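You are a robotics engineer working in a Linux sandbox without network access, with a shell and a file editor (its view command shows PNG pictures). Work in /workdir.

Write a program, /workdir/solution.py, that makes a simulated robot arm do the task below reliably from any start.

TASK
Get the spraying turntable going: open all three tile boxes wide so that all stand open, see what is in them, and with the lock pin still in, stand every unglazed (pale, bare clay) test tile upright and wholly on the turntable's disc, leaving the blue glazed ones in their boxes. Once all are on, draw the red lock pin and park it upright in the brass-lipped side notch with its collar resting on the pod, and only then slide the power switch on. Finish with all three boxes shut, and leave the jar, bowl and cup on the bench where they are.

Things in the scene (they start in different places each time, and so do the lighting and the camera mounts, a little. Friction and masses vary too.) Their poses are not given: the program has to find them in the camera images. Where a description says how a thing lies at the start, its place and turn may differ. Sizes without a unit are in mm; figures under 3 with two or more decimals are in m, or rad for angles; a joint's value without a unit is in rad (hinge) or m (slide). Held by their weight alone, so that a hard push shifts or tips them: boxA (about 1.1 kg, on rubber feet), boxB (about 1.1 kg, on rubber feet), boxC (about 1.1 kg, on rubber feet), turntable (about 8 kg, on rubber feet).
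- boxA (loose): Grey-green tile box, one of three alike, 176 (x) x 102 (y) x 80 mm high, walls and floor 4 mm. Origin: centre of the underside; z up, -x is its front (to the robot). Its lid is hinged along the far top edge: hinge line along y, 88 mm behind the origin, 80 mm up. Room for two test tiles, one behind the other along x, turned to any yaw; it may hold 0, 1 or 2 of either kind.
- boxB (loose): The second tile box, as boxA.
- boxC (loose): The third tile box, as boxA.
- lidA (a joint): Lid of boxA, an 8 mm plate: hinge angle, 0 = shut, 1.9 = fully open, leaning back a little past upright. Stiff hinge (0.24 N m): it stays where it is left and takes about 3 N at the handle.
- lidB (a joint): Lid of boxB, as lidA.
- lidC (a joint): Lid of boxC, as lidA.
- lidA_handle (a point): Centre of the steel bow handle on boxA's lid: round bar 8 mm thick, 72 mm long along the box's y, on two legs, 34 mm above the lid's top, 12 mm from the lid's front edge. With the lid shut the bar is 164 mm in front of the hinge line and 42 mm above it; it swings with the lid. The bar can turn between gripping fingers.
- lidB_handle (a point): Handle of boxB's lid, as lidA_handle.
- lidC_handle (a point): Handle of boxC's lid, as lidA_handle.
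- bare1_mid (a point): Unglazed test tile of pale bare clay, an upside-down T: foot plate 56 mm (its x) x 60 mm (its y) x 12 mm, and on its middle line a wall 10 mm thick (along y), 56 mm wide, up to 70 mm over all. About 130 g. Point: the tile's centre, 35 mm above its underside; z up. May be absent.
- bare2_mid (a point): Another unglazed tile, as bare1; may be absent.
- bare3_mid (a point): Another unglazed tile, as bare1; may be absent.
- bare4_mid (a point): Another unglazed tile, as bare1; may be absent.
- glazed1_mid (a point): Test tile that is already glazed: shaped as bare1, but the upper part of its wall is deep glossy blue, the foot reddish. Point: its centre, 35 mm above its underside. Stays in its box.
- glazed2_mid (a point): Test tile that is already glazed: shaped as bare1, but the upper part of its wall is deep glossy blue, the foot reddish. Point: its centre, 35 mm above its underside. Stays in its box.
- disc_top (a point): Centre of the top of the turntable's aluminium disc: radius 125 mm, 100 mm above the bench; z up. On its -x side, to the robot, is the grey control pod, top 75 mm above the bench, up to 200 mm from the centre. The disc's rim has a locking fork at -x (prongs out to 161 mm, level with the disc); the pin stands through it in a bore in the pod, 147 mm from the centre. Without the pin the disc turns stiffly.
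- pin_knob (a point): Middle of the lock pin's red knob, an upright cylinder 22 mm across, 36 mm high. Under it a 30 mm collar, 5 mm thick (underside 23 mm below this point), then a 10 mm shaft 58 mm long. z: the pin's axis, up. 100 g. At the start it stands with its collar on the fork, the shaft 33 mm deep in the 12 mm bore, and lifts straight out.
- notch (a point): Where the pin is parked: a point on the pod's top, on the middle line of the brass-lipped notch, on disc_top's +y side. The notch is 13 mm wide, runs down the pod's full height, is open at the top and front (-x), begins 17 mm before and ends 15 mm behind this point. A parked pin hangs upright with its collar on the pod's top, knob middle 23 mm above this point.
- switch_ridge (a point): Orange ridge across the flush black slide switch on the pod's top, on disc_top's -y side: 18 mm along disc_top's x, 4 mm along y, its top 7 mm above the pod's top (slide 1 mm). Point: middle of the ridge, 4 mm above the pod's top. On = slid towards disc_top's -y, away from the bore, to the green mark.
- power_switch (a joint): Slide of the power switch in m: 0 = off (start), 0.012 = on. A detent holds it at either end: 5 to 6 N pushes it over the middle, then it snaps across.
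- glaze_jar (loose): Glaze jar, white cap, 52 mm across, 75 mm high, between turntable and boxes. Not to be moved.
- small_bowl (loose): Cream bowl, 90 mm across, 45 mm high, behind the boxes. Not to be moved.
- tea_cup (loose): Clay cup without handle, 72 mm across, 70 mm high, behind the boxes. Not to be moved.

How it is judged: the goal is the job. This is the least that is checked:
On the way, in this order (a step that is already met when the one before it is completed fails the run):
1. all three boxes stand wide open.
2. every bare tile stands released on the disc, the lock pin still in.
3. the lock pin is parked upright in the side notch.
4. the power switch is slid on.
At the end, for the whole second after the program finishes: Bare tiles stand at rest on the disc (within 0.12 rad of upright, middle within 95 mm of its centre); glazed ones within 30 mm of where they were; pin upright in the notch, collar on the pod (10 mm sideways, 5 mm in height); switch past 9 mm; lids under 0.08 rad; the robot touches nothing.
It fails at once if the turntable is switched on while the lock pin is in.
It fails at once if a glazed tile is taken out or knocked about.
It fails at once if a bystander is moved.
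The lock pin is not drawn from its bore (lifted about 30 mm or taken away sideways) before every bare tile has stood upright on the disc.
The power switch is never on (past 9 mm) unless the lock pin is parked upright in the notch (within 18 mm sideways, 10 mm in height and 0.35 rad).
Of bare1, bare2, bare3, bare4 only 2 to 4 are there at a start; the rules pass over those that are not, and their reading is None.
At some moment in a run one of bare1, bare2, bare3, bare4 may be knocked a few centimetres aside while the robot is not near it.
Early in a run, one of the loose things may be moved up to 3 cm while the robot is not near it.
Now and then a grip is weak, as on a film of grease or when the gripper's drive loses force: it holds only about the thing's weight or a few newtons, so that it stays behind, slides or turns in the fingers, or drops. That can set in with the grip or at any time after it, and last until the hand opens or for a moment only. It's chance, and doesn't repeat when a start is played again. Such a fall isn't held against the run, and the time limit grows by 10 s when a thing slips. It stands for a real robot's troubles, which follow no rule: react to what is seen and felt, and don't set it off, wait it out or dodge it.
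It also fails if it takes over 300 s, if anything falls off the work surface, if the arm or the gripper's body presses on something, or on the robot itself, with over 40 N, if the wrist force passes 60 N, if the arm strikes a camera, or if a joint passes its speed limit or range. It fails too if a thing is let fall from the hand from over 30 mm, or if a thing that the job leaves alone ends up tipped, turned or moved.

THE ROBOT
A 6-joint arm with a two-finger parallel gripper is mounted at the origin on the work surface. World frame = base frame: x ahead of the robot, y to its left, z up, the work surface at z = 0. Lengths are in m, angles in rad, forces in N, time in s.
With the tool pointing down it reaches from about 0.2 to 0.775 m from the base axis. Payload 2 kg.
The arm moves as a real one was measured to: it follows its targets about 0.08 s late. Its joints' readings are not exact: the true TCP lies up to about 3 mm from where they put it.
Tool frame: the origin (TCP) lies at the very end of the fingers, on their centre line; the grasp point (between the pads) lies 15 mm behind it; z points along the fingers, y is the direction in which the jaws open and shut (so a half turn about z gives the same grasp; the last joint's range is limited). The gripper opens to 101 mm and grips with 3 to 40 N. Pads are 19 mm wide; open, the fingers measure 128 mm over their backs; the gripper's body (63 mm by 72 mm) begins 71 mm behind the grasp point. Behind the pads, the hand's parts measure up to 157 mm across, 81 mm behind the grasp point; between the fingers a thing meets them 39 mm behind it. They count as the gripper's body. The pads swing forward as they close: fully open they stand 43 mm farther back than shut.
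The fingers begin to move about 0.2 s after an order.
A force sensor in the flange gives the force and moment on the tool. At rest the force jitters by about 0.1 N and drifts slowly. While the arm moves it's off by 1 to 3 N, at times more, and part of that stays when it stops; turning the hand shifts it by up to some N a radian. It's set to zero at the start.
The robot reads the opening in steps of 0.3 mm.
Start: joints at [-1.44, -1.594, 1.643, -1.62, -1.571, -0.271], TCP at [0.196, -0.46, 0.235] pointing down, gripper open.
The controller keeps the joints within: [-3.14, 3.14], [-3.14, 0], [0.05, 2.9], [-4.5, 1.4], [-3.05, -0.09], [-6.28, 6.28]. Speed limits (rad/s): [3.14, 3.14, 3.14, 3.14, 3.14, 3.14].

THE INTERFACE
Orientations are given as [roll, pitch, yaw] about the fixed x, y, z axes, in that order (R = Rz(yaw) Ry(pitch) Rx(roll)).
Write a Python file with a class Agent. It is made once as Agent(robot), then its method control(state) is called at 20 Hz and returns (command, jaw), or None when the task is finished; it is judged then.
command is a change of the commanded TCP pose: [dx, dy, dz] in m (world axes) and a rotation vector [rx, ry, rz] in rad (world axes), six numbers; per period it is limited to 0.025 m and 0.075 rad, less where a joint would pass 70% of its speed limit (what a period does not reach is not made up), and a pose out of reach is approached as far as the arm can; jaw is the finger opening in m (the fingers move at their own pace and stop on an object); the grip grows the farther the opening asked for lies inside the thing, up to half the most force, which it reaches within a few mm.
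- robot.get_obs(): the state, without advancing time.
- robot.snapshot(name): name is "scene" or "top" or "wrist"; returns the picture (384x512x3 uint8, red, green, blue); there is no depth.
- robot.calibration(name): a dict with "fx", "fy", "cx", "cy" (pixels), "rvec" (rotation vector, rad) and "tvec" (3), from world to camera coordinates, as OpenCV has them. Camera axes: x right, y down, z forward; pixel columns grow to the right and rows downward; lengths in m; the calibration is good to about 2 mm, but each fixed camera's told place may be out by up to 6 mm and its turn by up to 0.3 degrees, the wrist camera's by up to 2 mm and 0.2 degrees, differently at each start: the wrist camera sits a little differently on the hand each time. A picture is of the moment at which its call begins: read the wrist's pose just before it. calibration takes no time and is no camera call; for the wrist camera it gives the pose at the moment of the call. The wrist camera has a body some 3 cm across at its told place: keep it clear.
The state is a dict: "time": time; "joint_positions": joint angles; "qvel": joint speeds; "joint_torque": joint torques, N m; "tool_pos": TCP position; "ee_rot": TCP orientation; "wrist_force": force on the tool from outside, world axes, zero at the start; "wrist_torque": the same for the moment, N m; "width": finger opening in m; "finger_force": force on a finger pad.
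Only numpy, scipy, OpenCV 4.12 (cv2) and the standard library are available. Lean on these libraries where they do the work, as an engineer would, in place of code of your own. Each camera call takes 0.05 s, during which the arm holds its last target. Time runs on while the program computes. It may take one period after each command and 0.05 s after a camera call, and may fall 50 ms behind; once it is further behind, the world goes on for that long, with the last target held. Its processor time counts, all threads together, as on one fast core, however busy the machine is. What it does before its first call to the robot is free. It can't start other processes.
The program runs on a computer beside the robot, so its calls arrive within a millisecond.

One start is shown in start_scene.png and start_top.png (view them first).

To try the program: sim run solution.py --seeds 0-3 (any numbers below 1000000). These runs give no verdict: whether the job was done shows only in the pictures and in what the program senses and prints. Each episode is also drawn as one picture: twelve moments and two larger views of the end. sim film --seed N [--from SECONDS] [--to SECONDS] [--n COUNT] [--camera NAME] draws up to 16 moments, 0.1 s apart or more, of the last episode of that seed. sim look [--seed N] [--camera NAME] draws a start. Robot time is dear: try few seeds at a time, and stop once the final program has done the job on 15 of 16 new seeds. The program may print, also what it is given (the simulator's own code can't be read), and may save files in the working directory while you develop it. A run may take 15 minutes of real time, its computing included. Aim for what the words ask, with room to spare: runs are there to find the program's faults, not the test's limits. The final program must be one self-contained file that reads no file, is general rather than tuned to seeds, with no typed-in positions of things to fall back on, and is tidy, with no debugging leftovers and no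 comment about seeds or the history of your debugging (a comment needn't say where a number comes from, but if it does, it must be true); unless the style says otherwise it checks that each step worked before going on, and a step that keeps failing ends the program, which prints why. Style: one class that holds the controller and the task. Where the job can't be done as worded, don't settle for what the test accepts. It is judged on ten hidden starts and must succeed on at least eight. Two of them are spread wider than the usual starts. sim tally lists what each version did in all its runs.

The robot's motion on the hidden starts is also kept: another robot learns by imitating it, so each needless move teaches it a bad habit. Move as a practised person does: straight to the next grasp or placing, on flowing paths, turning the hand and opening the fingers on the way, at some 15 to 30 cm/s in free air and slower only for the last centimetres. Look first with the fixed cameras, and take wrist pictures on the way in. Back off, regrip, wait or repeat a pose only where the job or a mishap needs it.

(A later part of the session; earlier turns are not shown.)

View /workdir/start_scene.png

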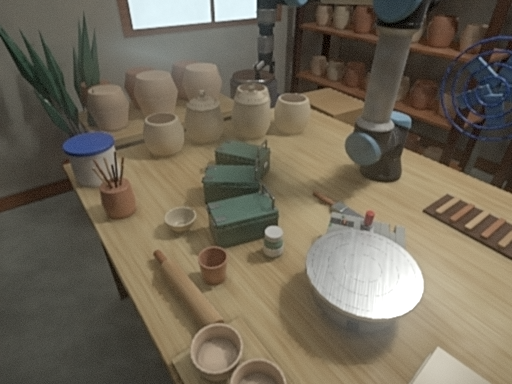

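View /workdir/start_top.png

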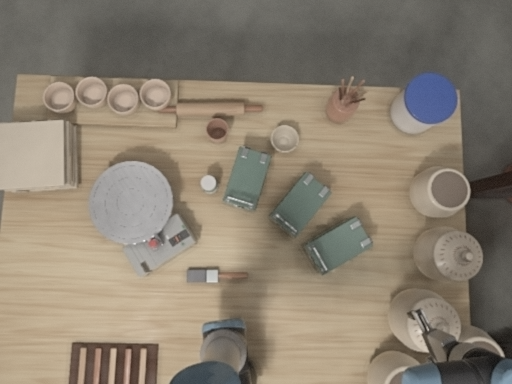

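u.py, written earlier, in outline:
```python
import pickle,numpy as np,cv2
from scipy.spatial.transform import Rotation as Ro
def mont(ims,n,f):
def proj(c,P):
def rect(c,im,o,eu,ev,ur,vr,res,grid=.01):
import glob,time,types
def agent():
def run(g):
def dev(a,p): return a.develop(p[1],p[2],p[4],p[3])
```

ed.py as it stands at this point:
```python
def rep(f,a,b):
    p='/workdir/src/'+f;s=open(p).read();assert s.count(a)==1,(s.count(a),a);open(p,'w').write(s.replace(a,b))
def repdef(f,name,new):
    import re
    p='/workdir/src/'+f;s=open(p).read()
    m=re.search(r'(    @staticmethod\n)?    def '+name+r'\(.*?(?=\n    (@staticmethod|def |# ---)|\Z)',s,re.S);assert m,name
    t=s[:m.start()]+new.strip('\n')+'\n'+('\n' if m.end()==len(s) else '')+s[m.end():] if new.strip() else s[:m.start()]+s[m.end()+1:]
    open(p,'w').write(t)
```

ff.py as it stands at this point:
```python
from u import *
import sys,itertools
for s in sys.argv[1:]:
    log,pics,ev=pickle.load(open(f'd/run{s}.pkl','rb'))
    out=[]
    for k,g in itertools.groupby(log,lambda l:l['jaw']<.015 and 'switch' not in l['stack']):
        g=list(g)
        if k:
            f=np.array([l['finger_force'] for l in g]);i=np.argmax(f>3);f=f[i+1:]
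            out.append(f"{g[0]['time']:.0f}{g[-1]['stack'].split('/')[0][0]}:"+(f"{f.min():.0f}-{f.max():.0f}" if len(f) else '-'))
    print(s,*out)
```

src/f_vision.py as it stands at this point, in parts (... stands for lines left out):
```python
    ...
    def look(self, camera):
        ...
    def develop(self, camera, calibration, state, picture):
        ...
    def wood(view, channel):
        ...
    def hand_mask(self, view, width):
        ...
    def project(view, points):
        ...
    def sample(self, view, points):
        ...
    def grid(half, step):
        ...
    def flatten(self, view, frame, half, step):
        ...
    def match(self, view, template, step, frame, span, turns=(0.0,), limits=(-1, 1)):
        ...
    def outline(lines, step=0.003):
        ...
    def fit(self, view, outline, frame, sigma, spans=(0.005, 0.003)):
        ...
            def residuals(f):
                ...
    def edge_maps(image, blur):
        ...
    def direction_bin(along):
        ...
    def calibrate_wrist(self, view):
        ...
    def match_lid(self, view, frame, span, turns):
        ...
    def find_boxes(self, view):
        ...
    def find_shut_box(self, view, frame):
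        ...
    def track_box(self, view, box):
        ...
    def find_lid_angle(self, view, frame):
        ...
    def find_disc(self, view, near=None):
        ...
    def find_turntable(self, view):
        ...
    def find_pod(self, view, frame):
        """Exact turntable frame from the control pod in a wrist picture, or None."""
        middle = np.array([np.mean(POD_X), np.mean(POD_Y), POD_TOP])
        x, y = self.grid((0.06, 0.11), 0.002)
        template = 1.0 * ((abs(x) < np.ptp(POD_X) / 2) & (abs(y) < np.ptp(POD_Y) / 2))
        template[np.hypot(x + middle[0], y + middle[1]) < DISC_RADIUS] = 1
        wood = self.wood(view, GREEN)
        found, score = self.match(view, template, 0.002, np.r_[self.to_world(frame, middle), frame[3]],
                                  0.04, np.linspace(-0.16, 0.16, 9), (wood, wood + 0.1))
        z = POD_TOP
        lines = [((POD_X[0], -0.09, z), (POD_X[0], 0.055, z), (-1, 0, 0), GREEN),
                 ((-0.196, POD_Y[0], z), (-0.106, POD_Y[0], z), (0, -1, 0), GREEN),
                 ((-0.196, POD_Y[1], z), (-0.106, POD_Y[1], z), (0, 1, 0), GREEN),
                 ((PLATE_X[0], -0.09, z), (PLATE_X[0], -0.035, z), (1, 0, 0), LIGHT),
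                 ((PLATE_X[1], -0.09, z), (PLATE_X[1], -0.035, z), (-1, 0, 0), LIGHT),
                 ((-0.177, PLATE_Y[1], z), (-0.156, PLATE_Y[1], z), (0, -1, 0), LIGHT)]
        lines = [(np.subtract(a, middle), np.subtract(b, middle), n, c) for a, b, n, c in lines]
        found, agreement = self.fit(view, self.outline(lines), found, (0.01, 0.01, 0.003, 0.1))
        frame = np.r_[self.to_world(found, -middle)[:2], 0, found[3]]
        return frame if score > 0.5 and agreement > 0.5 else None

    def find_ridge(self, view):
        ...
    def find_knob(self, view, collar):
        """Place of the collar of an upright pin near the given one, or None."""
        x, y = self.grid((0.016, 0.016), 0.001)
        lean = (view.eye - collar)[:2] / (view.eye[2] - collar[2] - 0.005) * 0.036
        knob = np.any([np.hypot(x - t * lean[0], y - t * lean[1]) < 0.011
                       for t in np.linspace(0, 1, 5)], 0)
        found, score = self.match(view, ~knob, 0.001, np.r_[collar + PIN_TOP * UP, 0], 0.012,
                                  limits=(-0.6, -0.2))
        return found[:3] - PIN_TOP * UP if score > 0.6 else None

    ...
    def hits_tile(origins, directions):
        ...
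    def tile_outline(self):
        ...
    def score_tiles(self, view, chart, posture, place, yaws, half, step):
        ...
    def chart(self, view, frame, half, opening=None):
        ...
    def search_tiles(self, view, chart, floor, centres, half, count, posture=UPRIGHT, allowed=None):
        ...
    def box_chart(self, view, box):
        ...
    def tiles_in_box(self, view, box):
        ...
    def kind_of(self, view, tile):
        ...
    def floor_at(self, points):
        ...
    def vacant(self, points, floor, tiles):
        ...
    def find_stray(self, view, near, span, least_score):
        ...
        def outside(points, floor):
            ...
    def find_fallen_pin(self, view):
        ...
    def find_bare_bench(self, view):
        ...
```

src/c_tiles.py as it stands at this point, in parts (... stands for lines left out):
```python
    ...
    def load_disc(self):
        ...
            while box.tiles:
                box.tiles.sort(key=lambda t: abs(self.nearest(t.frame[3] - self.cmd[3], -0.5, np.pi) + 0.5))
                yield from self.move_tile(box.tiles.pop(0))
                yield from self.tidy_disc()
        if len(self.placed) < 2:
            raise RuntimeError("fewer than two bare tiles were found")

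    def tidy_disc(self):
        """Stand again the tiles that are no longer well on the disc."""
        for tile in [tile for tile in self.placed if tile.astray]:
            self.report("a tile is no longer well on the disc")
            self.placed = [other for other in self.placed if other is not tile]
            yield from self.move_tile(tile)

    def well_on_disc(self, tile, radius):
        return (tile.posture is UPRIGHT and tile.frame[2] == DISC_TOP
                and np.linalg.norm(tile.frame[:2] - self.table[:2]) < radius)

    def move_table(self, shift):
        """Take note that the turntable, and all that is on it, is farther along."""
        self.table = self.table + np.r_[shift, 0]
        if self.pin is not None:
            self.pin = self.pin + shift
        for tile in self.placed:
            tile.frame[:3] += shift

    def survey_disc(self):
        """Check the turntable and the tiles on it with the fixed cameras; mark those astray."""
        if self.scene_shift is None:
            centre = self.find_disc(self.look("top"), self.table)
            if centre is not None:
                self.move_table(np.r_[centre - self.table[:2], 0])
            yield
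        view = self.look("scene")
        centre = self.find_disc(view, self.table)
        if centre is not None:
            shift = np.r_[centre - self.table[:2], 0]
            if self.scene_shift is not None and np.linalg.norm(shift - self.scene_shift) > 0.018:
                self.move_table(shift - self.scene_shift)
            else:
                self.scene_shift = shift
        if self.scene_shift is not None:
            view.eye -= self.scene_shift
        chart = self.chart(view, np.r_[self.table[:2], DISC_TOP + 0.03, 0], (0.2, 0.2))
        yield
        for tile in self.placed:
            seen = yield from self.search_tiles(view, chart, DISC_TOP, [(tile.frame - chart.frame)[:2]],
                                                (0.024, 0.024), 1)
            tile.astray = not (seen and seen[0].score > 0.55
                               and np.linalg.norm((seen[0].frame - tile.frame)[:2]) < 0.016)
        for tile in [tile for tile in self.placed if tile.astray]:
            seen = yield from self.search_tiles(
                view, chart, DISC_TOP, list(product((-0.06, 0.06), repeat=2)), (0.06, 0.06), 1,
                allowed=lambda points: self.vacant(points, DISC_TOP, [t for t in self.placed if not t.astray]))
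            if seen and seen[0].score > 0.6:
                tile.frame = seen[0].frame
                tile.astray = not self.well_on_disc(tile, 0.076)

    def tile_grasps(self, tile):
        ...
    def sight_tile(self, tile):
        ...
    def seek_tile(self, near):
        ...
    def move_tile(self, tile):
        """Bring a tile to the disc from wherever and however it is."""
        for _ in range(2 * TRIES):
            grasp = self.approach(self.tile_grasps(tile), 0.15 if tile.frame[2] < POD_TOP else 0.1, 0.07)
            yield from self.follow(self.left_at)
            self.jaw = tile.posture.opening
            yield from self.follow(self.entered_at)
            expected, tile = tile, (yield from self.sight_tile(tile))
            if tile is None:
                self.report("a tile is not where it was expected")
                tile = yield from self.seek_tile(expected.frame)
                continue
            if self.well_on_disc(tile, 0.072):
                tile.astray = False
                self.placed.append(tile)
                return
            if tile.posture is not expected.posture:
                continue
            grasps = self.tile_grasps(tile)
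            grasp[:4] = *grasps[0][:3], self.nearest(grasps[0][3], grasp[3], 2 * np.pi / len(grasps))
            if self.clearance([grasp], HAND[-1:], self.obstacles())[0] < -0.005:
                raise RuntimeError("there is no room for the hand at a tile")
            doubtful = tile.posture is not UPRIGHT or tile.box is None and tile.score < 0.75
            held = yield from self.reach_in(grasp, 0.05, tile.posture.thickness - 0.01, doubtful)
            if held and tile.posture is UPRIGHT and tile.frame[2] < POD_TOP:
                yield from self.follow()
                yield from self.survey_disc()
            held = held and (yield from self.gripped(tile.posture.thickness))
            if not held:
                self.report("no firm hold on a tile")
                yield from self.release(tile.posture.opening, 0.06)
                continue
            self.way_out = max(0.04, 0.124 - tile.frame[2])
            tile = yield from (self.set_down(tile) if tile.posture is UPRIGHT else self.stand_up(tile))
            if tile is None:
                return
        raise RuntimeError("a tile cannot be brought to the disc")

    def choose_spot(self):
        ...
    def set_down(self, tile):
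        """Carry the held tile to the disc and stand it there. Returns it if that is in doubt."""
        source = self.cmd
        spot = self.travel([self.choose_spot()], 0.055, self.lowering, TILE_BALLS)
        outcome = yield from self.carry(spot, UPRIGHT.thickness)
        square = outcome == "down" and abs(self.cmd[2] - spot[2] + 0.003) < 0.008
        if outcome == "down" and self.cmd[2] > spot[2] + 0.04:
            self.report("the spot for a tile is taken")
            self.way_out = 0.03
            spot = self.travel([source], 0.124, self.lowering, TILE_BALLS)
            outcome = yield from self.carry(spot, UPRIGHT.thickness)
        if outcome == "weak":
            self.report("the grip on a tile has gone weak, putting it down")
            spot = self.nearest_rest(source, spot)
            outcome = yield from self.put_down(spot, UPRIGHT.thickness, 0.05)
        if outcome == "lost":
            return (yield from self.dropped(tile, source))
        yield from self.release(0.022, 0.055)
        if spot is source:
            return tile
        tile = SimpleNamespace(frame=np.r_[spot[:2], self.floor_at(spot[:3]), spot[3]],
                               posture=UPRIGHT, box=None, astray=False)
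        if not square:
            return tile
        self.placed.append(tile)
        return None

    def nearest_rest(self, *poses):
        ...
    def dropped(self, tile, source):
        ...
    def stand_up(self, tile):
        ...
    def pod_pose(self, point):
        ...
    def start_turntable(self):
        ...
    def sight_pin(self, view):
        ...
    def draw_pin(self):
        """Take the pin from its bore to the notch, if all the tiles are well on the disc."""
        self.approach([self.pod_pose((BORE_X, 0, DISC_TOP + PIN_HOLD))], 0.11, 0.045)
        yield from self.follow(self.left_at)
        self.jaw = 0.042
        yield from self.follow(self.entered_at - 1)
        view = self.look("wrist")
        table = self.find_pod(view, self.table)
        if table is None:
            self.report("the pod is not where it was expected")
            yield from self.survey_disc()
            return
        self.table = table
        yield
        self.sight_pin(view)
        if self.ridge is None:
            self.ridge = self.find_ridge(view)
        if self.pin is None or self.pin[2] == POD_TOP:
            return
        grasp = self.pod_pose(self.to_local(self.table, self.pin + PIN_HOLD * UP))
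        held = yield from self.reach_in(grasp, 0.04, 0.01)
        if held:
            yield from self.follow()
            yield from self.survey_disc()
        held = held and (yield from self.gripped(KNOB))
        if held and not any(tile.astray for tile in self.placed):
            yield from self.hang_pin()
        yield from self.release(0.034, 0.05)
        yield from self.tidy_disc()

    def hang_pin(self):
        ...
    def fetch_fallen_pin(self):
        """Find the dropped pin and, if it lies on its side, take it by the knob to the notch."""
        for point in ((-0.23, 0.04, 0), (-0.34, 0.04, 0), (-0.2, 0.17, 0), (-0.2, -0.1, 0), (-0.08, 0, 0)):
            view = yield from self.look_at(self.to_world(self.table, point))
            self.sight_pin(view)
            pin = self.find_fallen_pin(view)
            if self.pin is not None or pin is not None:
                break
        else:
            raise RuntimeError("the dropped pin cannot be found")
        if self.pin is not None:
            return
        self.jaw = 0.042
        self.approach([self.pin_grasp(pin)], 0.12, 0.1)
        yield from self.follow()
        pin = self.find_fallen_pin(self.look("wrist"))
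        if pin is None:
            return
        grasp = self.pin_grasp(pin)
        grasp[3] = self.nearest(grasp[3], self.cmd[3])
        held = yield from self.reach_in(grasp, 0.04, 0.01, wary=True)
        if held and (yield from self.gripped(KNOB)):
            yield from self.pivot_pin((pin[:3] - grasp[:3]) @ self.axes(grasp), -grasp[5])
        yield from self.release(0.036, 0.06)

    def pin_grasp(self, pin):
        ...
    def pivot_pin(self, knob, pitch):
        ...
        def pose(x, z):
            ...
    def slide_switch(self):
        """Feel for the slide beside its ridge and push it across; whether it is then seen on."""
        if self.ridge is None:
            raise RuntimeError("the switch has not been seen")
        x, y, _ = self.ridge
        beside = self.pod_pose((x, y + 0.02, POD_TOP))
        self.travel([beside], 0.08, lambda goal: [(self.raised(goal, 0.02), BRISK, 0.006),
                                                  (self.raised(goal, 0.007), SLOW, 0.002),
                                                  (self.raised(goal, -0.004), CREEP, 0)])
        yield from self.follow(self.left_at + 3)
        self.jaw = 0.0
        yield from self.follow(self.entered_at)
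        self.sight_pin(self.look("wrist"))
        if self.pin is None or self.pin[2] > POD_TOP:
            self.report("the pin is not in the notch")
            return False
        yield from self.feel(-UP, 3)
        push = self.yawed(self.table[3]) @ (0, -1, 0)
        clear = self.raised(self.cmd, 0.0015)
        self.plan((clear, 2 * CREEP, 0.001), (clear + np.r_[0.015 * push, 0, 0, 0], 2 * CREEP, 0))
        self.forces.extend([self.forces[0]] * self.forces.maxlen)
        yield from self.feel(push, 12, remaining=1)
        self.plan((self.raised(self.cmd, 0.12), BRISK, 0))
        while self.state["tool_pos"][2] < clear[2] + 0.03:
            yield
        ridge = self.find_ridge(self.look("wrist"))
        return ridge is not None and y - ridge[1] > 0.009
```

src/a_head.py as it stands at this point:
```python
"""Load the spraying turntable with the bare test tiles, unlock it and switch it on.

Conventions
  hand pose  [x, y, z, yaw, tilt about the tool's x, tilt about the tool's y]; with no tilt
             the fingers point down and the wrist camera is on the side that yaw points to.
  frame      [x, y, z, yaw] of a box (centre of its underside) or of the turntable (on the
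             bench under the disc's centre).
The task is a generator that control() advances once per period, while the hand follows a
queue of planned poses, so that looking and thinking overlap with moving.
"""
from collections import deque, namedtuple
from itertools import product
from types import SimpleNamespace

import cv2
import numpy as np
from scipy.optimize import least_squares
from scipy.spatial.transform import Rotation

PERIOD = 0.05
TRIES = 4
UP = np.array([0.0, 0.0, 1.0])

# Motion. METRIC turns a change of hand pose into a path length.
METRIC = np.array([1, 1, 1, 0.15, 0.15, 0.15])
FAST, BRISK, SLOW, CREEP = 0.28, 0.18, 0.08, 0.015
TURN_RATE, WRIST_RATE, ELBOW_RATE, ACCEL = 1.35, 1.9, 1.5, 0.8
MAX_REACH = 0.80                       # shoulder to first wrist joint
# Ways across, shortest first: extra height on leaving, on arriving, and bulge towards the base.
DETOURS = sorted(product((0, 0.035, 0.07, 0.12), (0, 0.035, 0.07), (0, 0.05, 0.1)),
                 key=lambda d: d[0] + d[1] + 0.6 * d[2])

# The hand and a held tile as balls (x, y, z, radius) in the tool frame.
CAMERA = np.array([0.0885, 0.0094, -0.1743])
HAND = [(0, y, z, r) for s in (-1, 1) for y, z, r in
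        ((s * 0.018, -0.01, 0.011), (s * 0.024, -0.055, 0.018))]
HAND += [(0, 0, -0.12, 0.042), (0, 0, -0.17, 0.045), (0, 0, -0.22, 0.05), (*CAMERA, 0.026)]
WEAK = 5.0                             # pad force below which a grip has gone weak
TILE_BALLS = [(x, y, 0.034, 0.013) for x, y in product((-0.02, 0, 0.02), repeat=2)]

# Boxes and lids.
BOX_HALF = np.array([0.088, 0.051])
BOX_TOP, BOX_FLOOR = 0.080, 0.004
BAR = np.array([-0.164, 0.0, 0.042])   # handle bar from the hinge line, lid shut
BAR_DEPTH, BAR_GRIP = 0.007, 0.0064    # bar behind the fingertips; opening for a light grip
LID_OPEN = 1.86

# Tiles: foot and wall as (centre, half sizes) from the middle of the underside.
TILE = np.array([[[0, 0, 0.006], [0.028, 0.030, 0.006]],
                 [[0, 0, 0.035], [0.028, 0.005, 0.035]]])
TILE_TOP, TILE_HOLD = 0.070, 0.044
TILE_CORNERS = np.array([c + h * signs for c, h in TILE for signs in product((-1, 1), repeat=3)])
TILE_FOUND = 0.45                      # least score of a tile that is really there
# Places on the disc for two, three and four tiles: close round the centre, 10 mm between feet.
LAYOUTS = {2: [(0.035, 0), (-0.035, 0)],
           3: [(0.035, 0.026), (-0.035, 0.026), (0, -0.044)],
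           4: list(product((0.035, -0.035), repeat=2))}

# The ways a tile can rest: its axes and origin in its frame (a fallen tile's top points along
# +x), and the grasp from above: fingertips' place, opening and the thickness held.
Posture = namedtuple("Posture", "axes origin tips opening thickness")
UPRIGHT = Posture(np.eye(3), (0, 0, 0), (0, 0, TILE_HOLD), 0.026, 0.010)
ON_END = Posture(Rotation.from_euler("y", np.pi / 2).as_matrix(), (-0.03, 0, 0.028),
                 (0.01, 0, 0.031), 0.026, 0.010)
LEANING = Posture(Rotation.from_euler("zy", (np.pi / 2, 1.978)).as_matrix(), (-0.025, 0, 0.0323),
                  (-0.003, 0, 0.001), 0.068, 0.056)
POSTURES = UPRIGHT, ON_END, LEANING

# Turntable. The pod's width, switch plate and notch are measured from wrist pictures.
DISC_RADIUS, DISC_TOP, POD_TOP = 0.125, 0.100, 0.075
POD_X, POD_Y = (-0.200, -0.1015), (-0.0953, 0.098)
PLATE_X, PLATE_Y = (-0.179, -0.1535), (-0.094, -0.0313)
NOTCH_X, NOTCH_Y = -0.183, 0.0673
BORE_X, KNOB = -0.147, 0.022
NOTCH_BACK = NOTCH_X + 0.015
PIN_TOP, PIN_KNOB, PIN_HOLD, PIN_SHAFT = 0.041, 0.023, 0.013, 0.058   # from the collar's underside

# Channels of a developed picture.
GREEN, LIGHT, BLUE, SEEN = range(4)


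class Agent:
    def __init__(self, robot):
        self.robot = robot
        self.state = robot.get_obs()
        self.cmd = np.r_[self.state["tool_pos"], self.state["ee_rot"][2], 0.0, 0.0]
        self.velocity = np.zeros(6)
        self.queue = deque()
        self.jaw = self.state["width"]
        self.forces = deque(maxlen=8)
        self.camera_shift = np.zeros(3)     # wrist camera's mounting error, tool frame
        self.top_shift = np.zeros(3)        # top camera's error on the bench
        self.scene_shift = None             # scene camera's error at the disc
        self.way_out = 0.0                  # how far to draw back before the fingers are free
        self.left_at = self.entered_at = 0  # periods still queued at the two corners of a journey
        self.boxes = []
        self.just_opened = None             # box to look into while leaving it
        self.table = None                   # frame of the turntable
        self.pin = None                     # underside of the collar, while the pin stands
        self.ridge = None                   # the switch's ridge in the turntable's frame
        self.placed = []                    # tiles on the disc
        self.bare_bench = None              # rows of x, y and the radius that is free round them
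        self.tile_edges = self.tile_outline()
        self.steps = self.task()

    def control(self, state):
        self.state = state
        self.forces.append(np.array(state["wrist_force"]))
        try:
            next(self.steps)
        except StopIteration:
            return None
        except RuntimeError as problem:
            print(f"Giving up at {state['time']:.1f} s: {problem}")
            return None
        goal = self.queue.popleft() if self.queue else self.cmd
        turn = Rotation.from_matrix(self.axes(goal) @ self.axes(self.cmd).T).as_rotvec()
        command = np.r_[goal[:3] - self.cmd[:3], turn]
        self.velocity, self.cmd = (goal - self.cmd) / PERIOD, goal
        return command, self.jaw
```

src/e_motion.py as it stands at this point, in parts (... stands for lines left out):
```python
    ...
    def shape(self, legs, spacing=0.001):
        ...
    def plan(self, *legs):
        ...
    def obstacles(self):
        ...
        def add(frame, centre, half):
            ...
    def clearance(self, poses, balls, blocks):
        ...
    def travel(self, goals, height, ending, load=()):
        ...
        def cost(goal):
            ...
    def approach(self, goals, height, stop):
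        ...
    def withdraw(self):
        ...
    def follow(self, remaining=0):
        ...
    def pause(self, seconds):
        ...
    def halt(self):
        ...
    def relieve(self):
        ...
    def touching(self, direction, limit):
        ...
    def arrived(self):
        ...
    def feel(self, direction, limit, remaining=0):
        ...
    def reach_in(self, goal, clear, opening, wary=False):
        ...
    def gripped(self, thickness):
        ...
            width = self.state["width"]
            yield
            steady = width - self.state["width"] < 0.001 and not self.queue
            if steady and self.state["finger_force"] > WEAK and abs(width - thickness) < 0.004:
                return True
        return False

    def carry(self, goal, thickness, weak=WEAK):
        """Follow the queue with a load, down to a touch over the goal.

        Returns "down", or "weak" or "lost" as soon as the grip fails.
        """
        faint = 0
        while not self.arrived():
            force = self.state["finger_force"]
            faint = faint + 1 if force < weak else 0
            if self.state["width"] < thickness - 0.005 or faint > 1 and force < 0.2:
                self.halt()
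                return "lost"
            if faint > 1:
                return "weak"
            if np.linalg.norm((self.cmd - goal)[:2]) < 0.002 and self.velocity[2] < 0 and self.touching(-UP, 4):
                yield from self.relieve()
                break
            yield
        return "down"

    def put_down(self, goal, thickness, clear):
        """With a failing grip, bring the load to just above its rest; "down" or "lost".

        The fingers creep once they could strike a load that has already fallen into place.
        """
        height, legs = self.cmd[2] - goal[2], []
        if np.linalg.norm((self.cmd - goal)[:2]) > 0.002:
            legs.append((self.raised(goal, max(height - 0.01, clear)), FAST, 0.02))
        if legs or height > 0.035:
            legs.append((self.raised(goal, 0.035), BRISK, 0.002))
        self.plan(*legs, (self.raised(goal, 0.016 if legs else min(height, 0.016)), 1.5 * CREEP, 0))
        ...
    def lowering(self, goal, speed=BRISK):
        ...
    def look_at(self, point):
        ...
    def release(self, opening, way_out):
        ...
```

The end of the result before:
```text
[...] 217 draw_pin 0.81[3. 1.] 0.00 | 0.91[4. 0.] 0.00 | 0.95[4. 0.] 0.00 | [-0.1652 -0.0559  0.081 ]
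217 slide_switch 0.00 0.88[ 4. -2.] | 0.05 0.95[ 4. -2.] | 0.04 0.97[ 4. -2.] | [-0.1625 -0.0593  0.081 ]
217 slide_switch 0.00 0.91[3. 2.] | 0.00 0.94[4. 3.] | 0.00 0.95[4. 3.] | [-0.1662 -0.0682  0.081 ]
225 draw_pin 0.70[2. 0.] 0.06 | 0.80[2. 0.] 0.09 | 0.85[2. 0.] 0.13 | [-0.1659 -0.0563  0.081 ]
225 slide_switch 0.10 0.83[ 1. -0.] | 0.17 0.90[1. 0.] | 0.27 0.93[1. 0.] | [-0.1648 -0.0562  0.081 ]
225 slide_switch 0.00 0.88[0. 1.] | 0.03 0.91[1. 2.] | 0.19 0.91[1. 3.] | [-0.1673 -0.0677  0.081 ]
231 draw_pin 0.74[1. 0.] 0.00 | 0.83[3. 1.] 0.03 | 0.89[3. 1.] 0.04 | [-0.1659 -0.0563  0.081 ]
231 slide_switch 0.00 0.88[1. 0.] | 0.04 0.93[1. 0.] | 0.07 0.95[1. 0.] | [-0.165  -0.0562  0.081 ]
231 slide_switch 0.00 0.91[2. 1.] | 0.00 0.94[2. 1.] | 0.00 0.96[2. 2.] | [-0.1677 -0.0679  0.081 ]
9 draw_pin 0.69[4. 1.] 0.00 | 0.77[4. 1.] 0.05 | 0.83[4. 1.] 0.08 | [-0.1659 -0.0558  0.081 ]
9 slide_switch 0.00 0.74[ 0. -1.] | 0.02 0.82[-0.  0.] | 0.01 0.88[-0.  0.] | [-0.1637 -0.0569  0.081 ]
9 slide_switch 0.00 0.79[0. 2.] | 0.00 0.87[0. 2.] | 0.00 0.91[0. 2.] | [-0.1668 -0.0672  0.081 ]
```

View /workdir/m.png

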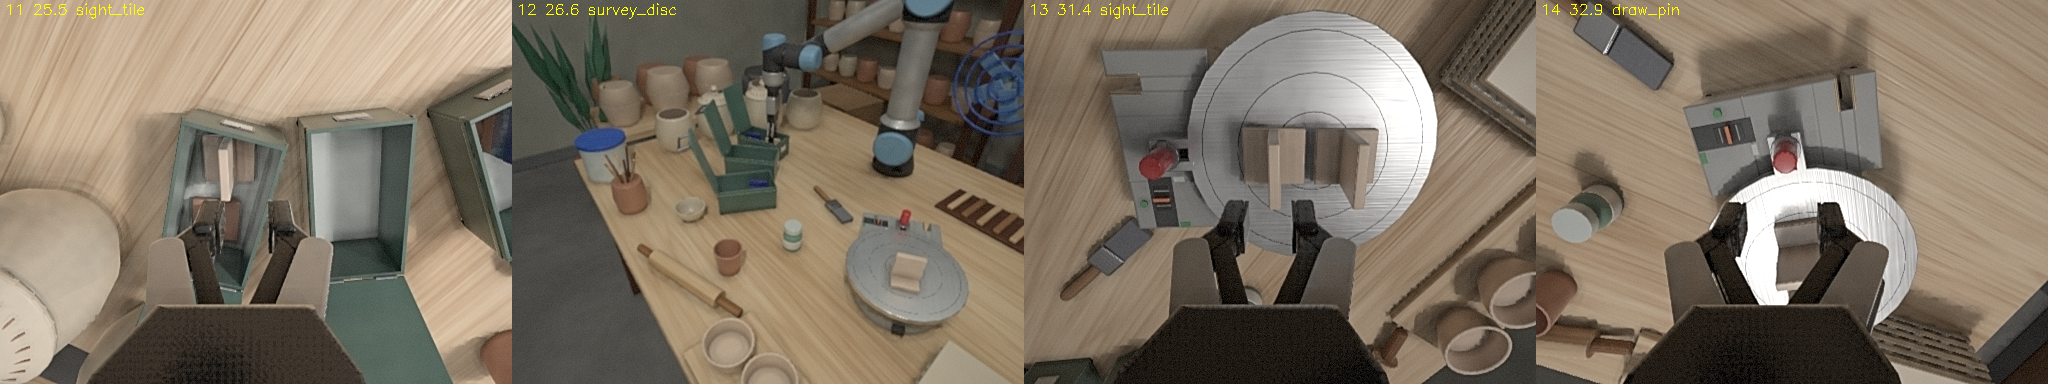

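```bash
cd /workdir && cat > t11.py <<'E'
from u import *
a=agent(); ns=a.ns; of=a.fit; om=a.match; rec={}
def f(v,o,*x,**k): r=of(v,o,*x,**k); rec['f']=r; rec['o']=o; return r
def m(*x,**k): r=om(*x,**k); rec['m']=r; return r
a.fit=f;a.match=m; ims=[]
for s in (219,204,212,214,215,217,225,231,9,3,5,0):
    log,pics,ev=pickle.load(open(f'd/run{s}.pkl','rb'))
    for p in [p for p in pics if p[0]=='draw_pin'][:2]:
        a.camera_shift=p[5]['cam']; v=dev(a,p); T=a.find_pod(v,p[5]['table']); a.table=T; m0=rec['m']; F=rec['f']
        k=a.find_knob(v,a.to_world(T,(-.147,0,.1)))
        print(s,round(m0[1],2),round(F[1],2),'z',round(F[0][2]*1e3,1),'fit-match',((F[0]-m0[0])*1e3).round(),'vs top',(a.to_local(p[5]['table'],T[:3])*1e3).round(),'eye',(a.to_local(T,v.eye)*1e3).round(),'knob',None if k is None else ((a.to_local(T,k)-(-.147,0,.1))*1e3).round(),a.find_ridge(v))
        if s in(219,217,9):
            im=cv2.resize(p[3],None,fx=3,fy=3,interpolation=cv2.INTER_CUBIC)
            for q in a.project(v,a.to_world(F[0],rec['o'][0])): cv2.circle(im,tuple(np.round((q+.5)*3-.5).astype(int)),1,(255,0,0),-1)
            ims.append(im[100:700,350:1250])
mont(ims,2,'m.png')
E
python t11.py
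```

View /workdir/m.png

```text
219 0.78 0.68 z 75.3 fit-match [-2. -1.  0. -3.] vs top [-1.  0.  0.] eye [-215.    2.  388.] knob [9. 1. 0.] [-0.1609 -0.0558  0.081 ]
219 0.79 0.89 z 75.6 fit-match [ 2.  2.  1. -1.] vs top [ 7. -0.  0.] eye [-220.    1.  391.] knob [2. 1. 0.] [-0.1662 -0.0557  0.081 ]
204 0.82 0.96 z 73.6 fit-match [ 1.  0. -1. 13.] vs top [ 1. -0.  0.] eye [-213.    5.  391.] knob [1. 1. 0.] [-0.1665 -0.0564  0.081 ]
212 0.78 0.77 z 73.7 fit-match [ 1. -1. -1. -3.] vs top [-2. -1.  0.] eye [-212.    3.  390.] knob [3. 2. 0.] [-0.1648 -0.0551  0.081 ]
214 0.77 0.88 z 73.9 fit-match [ 2.  1. -1. 10.] vs top [ 4. -1.  0.] eye [-227.   20.  392.] knob [2. 1. 0.] [-0.1667 -0.056   0.081 ]
215 0.8 0.93 z 72.4 fit-match [ 1. -0. -3. 23.] vs top [3. 3. 0.] eye [-222.   25.  396.] knob [1. 2. 0.] [-0.1664 -0.0559  0.081 ]
217 0.75 0.69 z 73.9 fit-match [-1.  1. -1.  5.] vs top [0. 2. 0.] eye [-216.    1.  389.] knob [3. 1. 0.] [-0.1652 -0.0559  0.081 ]
225 0.83 0.93 z 75.2 fit-match [-0.  1.  0. -2.] vs top [0. 3. 0.] eye [-213.   -3.  390.] knob [2. 0. 0.] [-0.1659 -0.0563  0.081 ]
231 0.79 0.85 z 75.2 fit-match [-1.  1.  0. 19.] vs top [2. 0. 0.] eye [-227.    1.  390.] knob [1. 0. 0.] [-0.1659 -0.0563  0.081 ]
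9 0.74 0.79 z 74.8 fit-match [ 1. -0. -0. -7.] vs top [1. 0. 0.] eye [-209.    6.  389.] knob [4. 1. 0.] [-0.1659 -0.0558  0.081 ]
5 0.77 0.94 z 74.9 fit-match [ 1. -1. -0. 21.] vs top [2. 4. 0.] eye [-232.  -11.  393.] knob [3. 0. 0.] [-0.1657 -0.0555  0.081 ]
0 0.81 0.94 z 75.8 fit-match [ 0. -0.  1. -0.] vs top [0. 2. 0.] eye [-231.   -5.  392.] knob [2. 1. 0.] [-0.1656 -0.0557  0.081 ]
```

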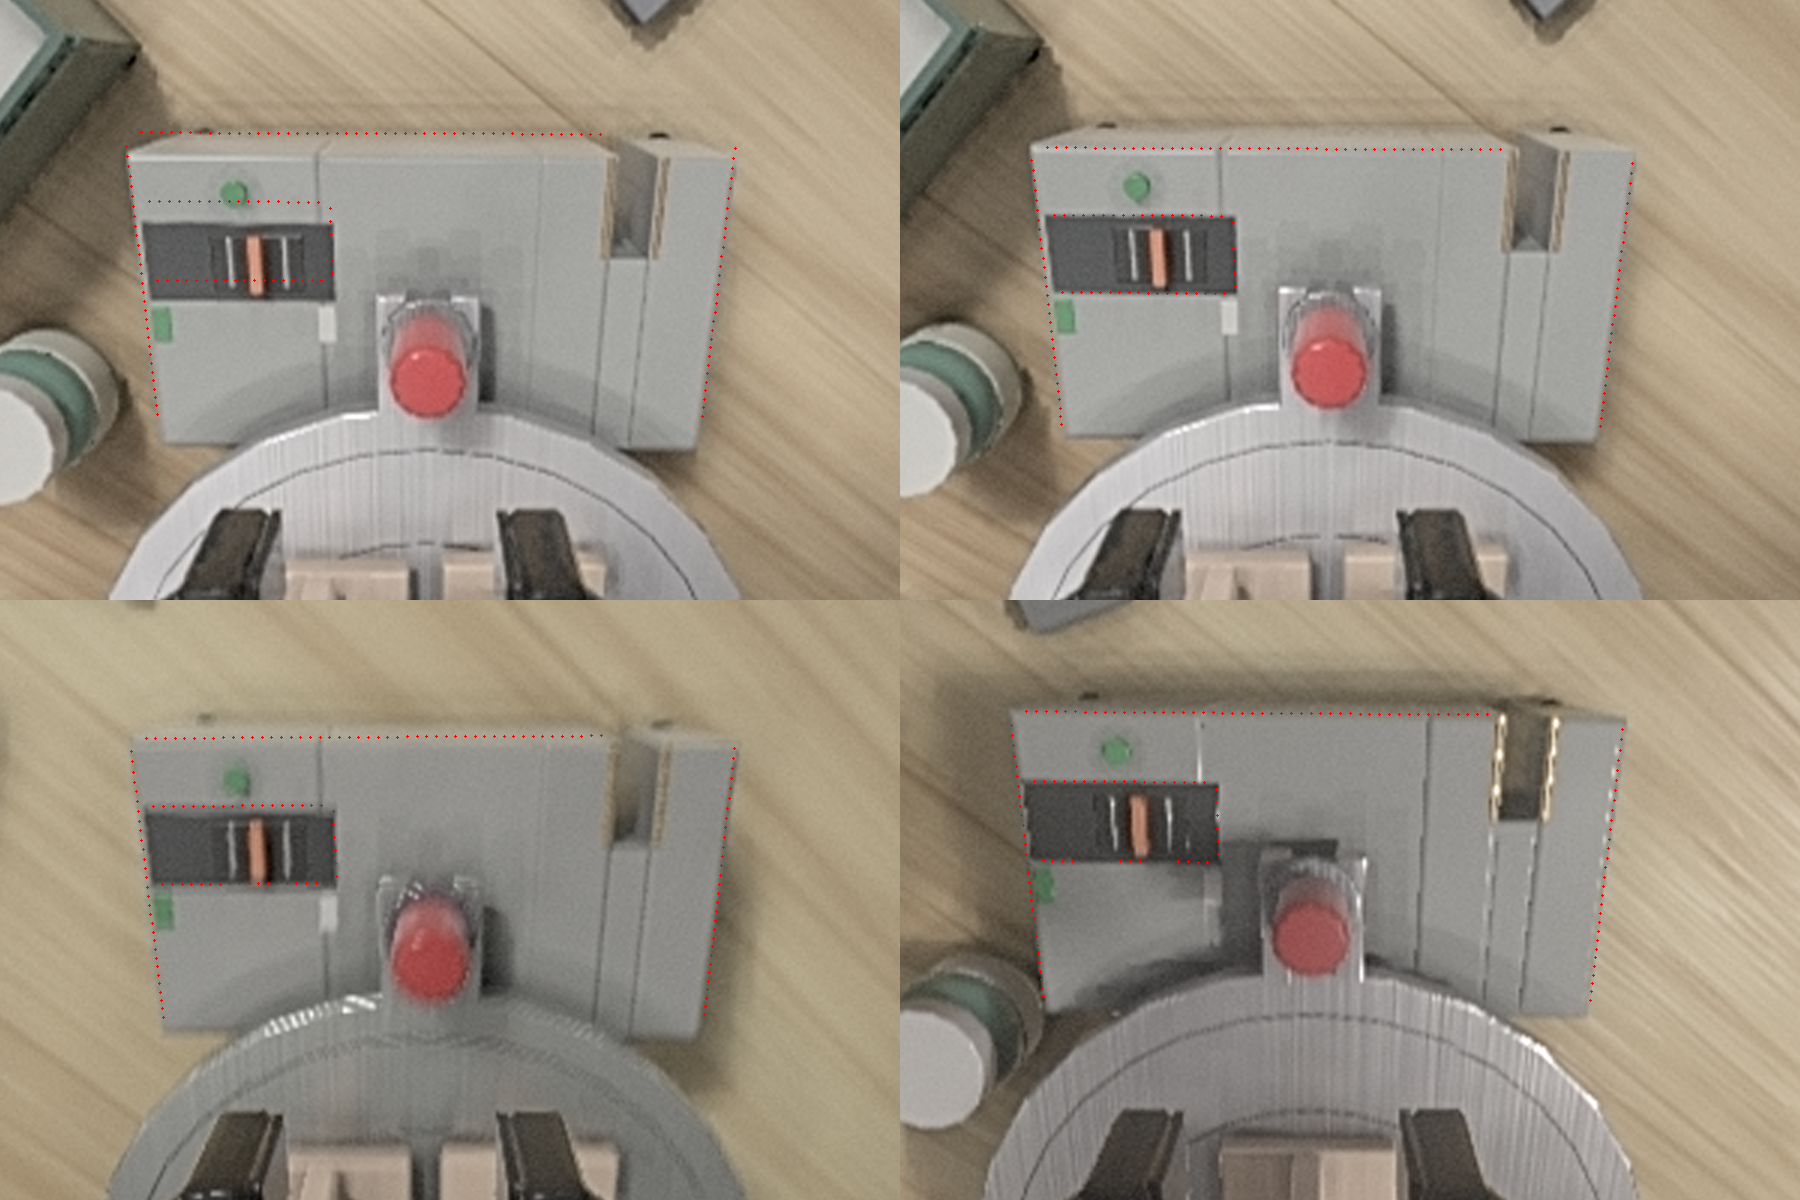

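```bash
cd /workdir && python - <<'E'
from ed import *
rep('f_vision.py','''        lines = [((POD_X[0], -0.09, z), (POD_X[0], 0.055, z), (-1, 0, 0), GREEN),
                 ((-0.196, POD_Y[0], z), (-0.106, POD_Y[0], z), (0, -1, 0), GREEN),
''','''        lines = [((POD_X[1], -0.092, z), (POD_X[1], -0.076, z), (1, 0, 0), GREEN),
                 ((POD_X[1], 0.076, z), (POD_X[1], 0.095, z), (1, 0, 0), GREEN),
                 ((-0.196, POD_Y[0], z), (-0.106, POD_Y[0], z), (0, -1, 0), GREEN),
''')
rep('f_vision.py','''        found, agreement = self.fit(view, self.outline(lines), found, (0.01, 0.01, 0.003, 0.1))
''','''        found, agreement = self.fit(view, self.outline(lines, 0.002), found, (0.01, 0.01, 0.003, 0.1),
                                    (0.008, 0.004, 0.003))
''')
rep('f_vision.py','''limits=(-0.6, -0.2))
        return found[:3] - PIN_TOP * UP if score > 0.6 else None''','''limits=(-0.35, -0.13))
        return found[:3] - PIN_TOP * UP if score > 0.55 else None''')
E
python t11.py
```

```text
219 0.78 0.96 z 75.2 fit-match [  4.   3.   0. -12.] vs top [ 7. -1.  0.] eye [-223.    1.  388.] knob [2. 1. 0.] [-0.1664 -0.056   0.081 ]
219 0.79 0.96 z 75.3 fit-match [ 3.  2.  0. -9.] vs top [ 7. -1.  0.] eye [-221.    0.  391.] knob [2. 1. 0.] [-0.1665 -0.0559  0.081 ]
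204 0.82 0.94 z 74.0 fit-match [ 1.  0. -1. 13.] vs top [ 1. -0.  0.] eye [-213.    5.  391.] knob [1. 1. 0.] [-0.1663 -0.0563  0.081 ]
212 0.78 0.89 z 73.5 fit-match [ 3.  1. -2. -9.] vs top [ 2. -2.  0.] eye [-215.    3.  390.] knob [-0.  1.  0.] [-0.1678 -0.0552  0.081 ]
214 0.77 0.92 z 74.0 fit-match [ 2.  1. -1.  6.] vs top [ 4. -1.  0.] eye [-227.   20.  392.] knob [1. 1. 0.] [-0.1668 -0.0559  0.081 ]
215 0.8 0.9 z 72.5 fit-match [ 1.  0. -3. 18.] vs top [3. 2. 0.] eye [-223.   25.  396.] knob [1. 1. 0.] [-0.1666 -0.056   0.081 ]
217 0.75 0.71 z 73.7 fit-match [ 2.  3. -1. -6.] vs top [3. 0. 0.] eye [-219.    0.  389.] knob [1. 1. 0.] [-0.1677 -0.0559  0.081 ]
225 0.83 0.89 z 75.0 fit-match [  1.   1.  -0. -11.] vs top [1. 1. 0.] eye [-213.   -3.  390.] knob [1. 0. 0.] [-0.1663 -0.0564  0.081 ]
231 0.79 0.84 z 74.9 fit-match [ 0.  1. -0. 13.] vs top [ 3. -1.  0.] eye [-228.    1.  390.] knob [1. 0. 0.] [-0.1662 -0.0563  0.081 ]
9 0.74 0.88 z 74.0 fit-match [  2.   0.  -1. -13.] vs top [ 1. -1.  0.] eye [-210.    6.  389.] knob [4. 1. 0.] [-0.1665 -0.0556  0.081 ]
5 0.77 0.92 z 74.4 fit-match [ 1. -0. -1. 15.] vs top [3. 3. 0.] eye [-232.  -11.  393.] knob [2. 1. 0.] [-0.1662 -0.0555  0.081 ]
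0 0.81 0.95 z 75.1 fit-match [ 1.  0.  0. -6.] vs top [1. 1. 0.] eye [-232.   -5.  392.] knob [2. 1. 0.] [-0.1661 -0.0558  0.081 ]
```

```bash
cd /workdir && python - <<'E'
from ed import *
repdef('c_tiles.py','tidy_disc','''    def tidy_disc(self):
        """Stand again the tiles that are no longer well on the disc."""
        for tile in [tile for tile in self.placed if tile.astray]:
            self.report("a tile is no longer well on the disc")
            self.placed = [other for other in self.placed if other is not tile]
            yield from self.move_tile(tile)
            # If it stands where the scene camera missed it, that camera's word is not taken again.
            self.placed[-1].watched = np.linalg.norm((self.placed[-1].frame - tile.frame)[:2]) > 0.008

    def note_placed(self, frame):
        self.placed.append(SimpleNamespace(frame=frame, posture=UPRIGHT, box=None, astray=False, watched=True))
''')
repdef('c_tiles.py','move_table','''    def track_table(self):
        """Follow the turntable, and all that is on it, with the top camera."""
        centre = self.find_disc(self.look("top"), self.table)
        if centre is None:
            return
        shift = np.r_[centre - self.table[:2], 0]
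        self.table = self.table + np.r_[shift, 0]
        if self.pin is not None:
            self.pin = self.pin + shift
        for tile in self.placed:
            tile.frame[:3] += shift
''')
repdef('c_tiles.py','survey_disc','''    def survey_disc(self):
        """Check with the scene camera that the tiles stand where they were put; mark those astray.

        The first tile that is clearly seen gives that camera's error.
        """
        watched = [tile for tile in self.placed if tile.watched]
        if not watched:
            return
        view = self.look("scene")
        if self.scene_shift is not None:
            view.eye -= self.scene_shift
        chart = self.chart(view, np.r_[self.table[:2], DISC_TOP + 0.03, 0], (0.2, 0.2))
        half = (0.024, 0.024) if self.scene_shift is None else (0.008, 0.008)
        for tile in watched:
            scores = self.score_tiles(view, chart, UPRIGHT, self.to_local(chart.frame, tile.frame[:3]),
                                      [tile.frame[3]], half, 0.002)
            tile.astray = scores.max() < 0.52
            if self.scene_shift is None and scores.max() > 0.62:
                self.scene_shift = np.r_[[g.flat[scores.argmax()] for g in self.grid(half, 0.002)], 0]
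        yield
        for tile in [tile for tile in watched if tile.astray]:
            seen = yield from self.search_tiles(
                view, chart, DISC_TOP, list(product((-0.06, 0.06), repeat=2)), (0.06, 0.06), 1,
                allowed=lambda points: self.vacant(points, DISC_TOP, [t for t in self.placed if not t.astray]))
            if seen and seen[0].score > 0.65:
                tile.frame = seen[0].frame
                tile.astray = not self.well_on_disc(tile, 0.076)
''')
rep('c_tiles.py','''            yield from self.follow(self.entered_at)
            expected, tile''','''            yield from self.follow(2 if tile.box is None else self.entered_at)
            expected, tile''')
rep('c_tiles.py','''                tile.astray = False
                self.placed.append(tile)
                return
            if tile.posture''','''                self.note_placed(tile.frame)
                return
            if tile.posture''')
rep('c_tiles.py','''            held = yield from self.reach_in(grasp, 0.05, tile.posture.thickness - 0.01, doubtful)
            if held and tile.posture is UPRIGHT and tile.frame[2] < POD_TOP:
                yield from self.follow()
                yield from self.survey_disc()
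''','''            squeeze = LIGHT_SQUEEZE if tile.posture is UPRIGHT else FULL_SQUEEZE
            held = yield from self.reach_in(grasp, 0.05, tile.posture.thickness - squeeze, doubtful)
            if held and tile.box is not None:
                yield from self.follow()
                if self.scene_shift is None:
                    self.track_table()
                yield from self.survey_disc()
''')
rep('c_tiles.py','''        tile = SimpleNamespace(frame=np.r_[spot[:2], self.floor_at(spot[:3]), spot[3]],
                               posture=UPRIGHT, box=None, astray=False)
        if not square:
            return tile
        self.placed.append(tile)
        return None
''','''        frame = np.r_[spot[:2], self.floor_at(spot[:3]), spot[3]]
        if not square:
            return SimpleNamespace(frame=frame, posture=UPRIGHT, box=None)
        self.note_placed(frame)
        return None
''')
rep('c_tiles.py','''            self.report("the pod is not where it was expected")
            yield from self.survey_disc()
''','''            self.report("the pod is not where it was expected")
            self.track_table()
''')
rep('c_tiles.py','''        held = yield from self.reach_in(grasp, 0.04, 0.01)
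        if held:''','''        held = yield from self.reach_in(grasp, 0.04, KNOB - LIGHT_SQUEEZE)
        if held:''')
rep('c_tiles.py','''self.reach_in(grasp, 0.04, 0.01, wary=True)''','''self.reach_in(grasp, 0.04, KNOB - FULL_SQUEEZE, wary=True)''')
rep('a_head.py','''WEAK = 5.0                             # pad force below which a grip has gone weak
TILE_BALLS = [(x, y, 0.034, 0.013) for x, y in product((-0.02, 0, 0.02), repeat=2)]
''','''TILE_BALLS = [(x, y, 0.034, 0.013) for x, y in product((-0.02, 0, 0.02), repeat=2)]

# Grips. A load in a light grip slides in the pads before a touch can overload the wrist.
LIGHT_SQUEEZE, FULL_SQUEEZE = 0.0022, 0.01   # how far inside a thing the jaws are asked to go
WEAK = 5.0                             # pad force below which a grip has gone weak
''')
repdef('e_motion.py','carry','''    def carry(self, goal, thickness, weak=WEAK):
        """Follow the queue with a load, down to a touch over the goal.

        Returns "down", or "weak" or "lost" as soon as the grip fails. After a mere lapse of
        the grip the load may hang lower, so it is lowered slowly.
        """
        faint, lapsed = 0, False
        while not self.arrived():
            force, last = self.state["finger_force"], self.state["finger_force"]
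            faint = faint + 1 if force < weak else 0
            if self.state["width"] < thickness - 0.005 or faint > 1 and force < 0.2:
                self.halt()
                return "lost"
            if faint > 1:
                return "weak"
            if np.linalg.norm((self.cmd - goal)[:2]) < 0.002 and self.velocity[2] < 0:
                if self.touching(-UP, 4):
                    yield from self.relieve()
                    break
                if lapsed and self.cmd[2] < goal[2] + 0.045 and weak == WEAK:
                    self.plan((self.raised(goal, -0.01), 2 * CREEP, 0))
                    lapsed = False
            yield
            lapsed = lapsed or abs(self.state["finger_force"] - last) > 0.25 * last
        return "down"
'''.replace('''force, last = self.state["finger_force"], self.state["finger_force"]''','''force = self.state["finger_force"]''').replace('- last) > 0.25 * last','- force) > 0.25 * force'))
E
grep -n "scene_shift\|move_table" src/*.py; python ff.py 204 212 214 2>&1 | tail -20
```

```text
src/a_head.py:96:        self.scene_shift = None             # scene camera's error at the disc
src/c_tiles.py:58:        if self.scene_shift is not None:
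src/c_tiles.py:59:            view.eye -= self.scene_shift
src/c_tiles.py:61:        half = (0.024, 0.024) if self.scene_shift is None else (0.008, 0.008)
src/c_tiles.py:66:            if self.scene_shift is None and scores.max() > 0.62:
src/c_tiles.py:67:                self.scene_shift = np.r_[[g.flat[scores.argmax()] for g in self.grid(half, 0.002)], 0]
src/c_tiles.py:130:                if self.scene_shift is None:
204 2m:10-11 7m:10-10 12m:10-10 18l:20-21 25l:21-23 32l:17-19 38s:18-18 45m:10-11 51m:10-11 56m:9-11
212 2m:9-10 7m:9-10 12m:10-10 18l:17-18 25l:17-20 33l:17-18 39s:18-18 42s:0-0 44s:0-0 50m:10-12 56m:10-11 61m:10-11
214 2m:9-10 7m:10-10 12m:9-10 18l:21-22 25l:21-22 32l:21-23 41l:11-26 47s:17-25 56m:10-11 61m:10-11 66m:10-11
```

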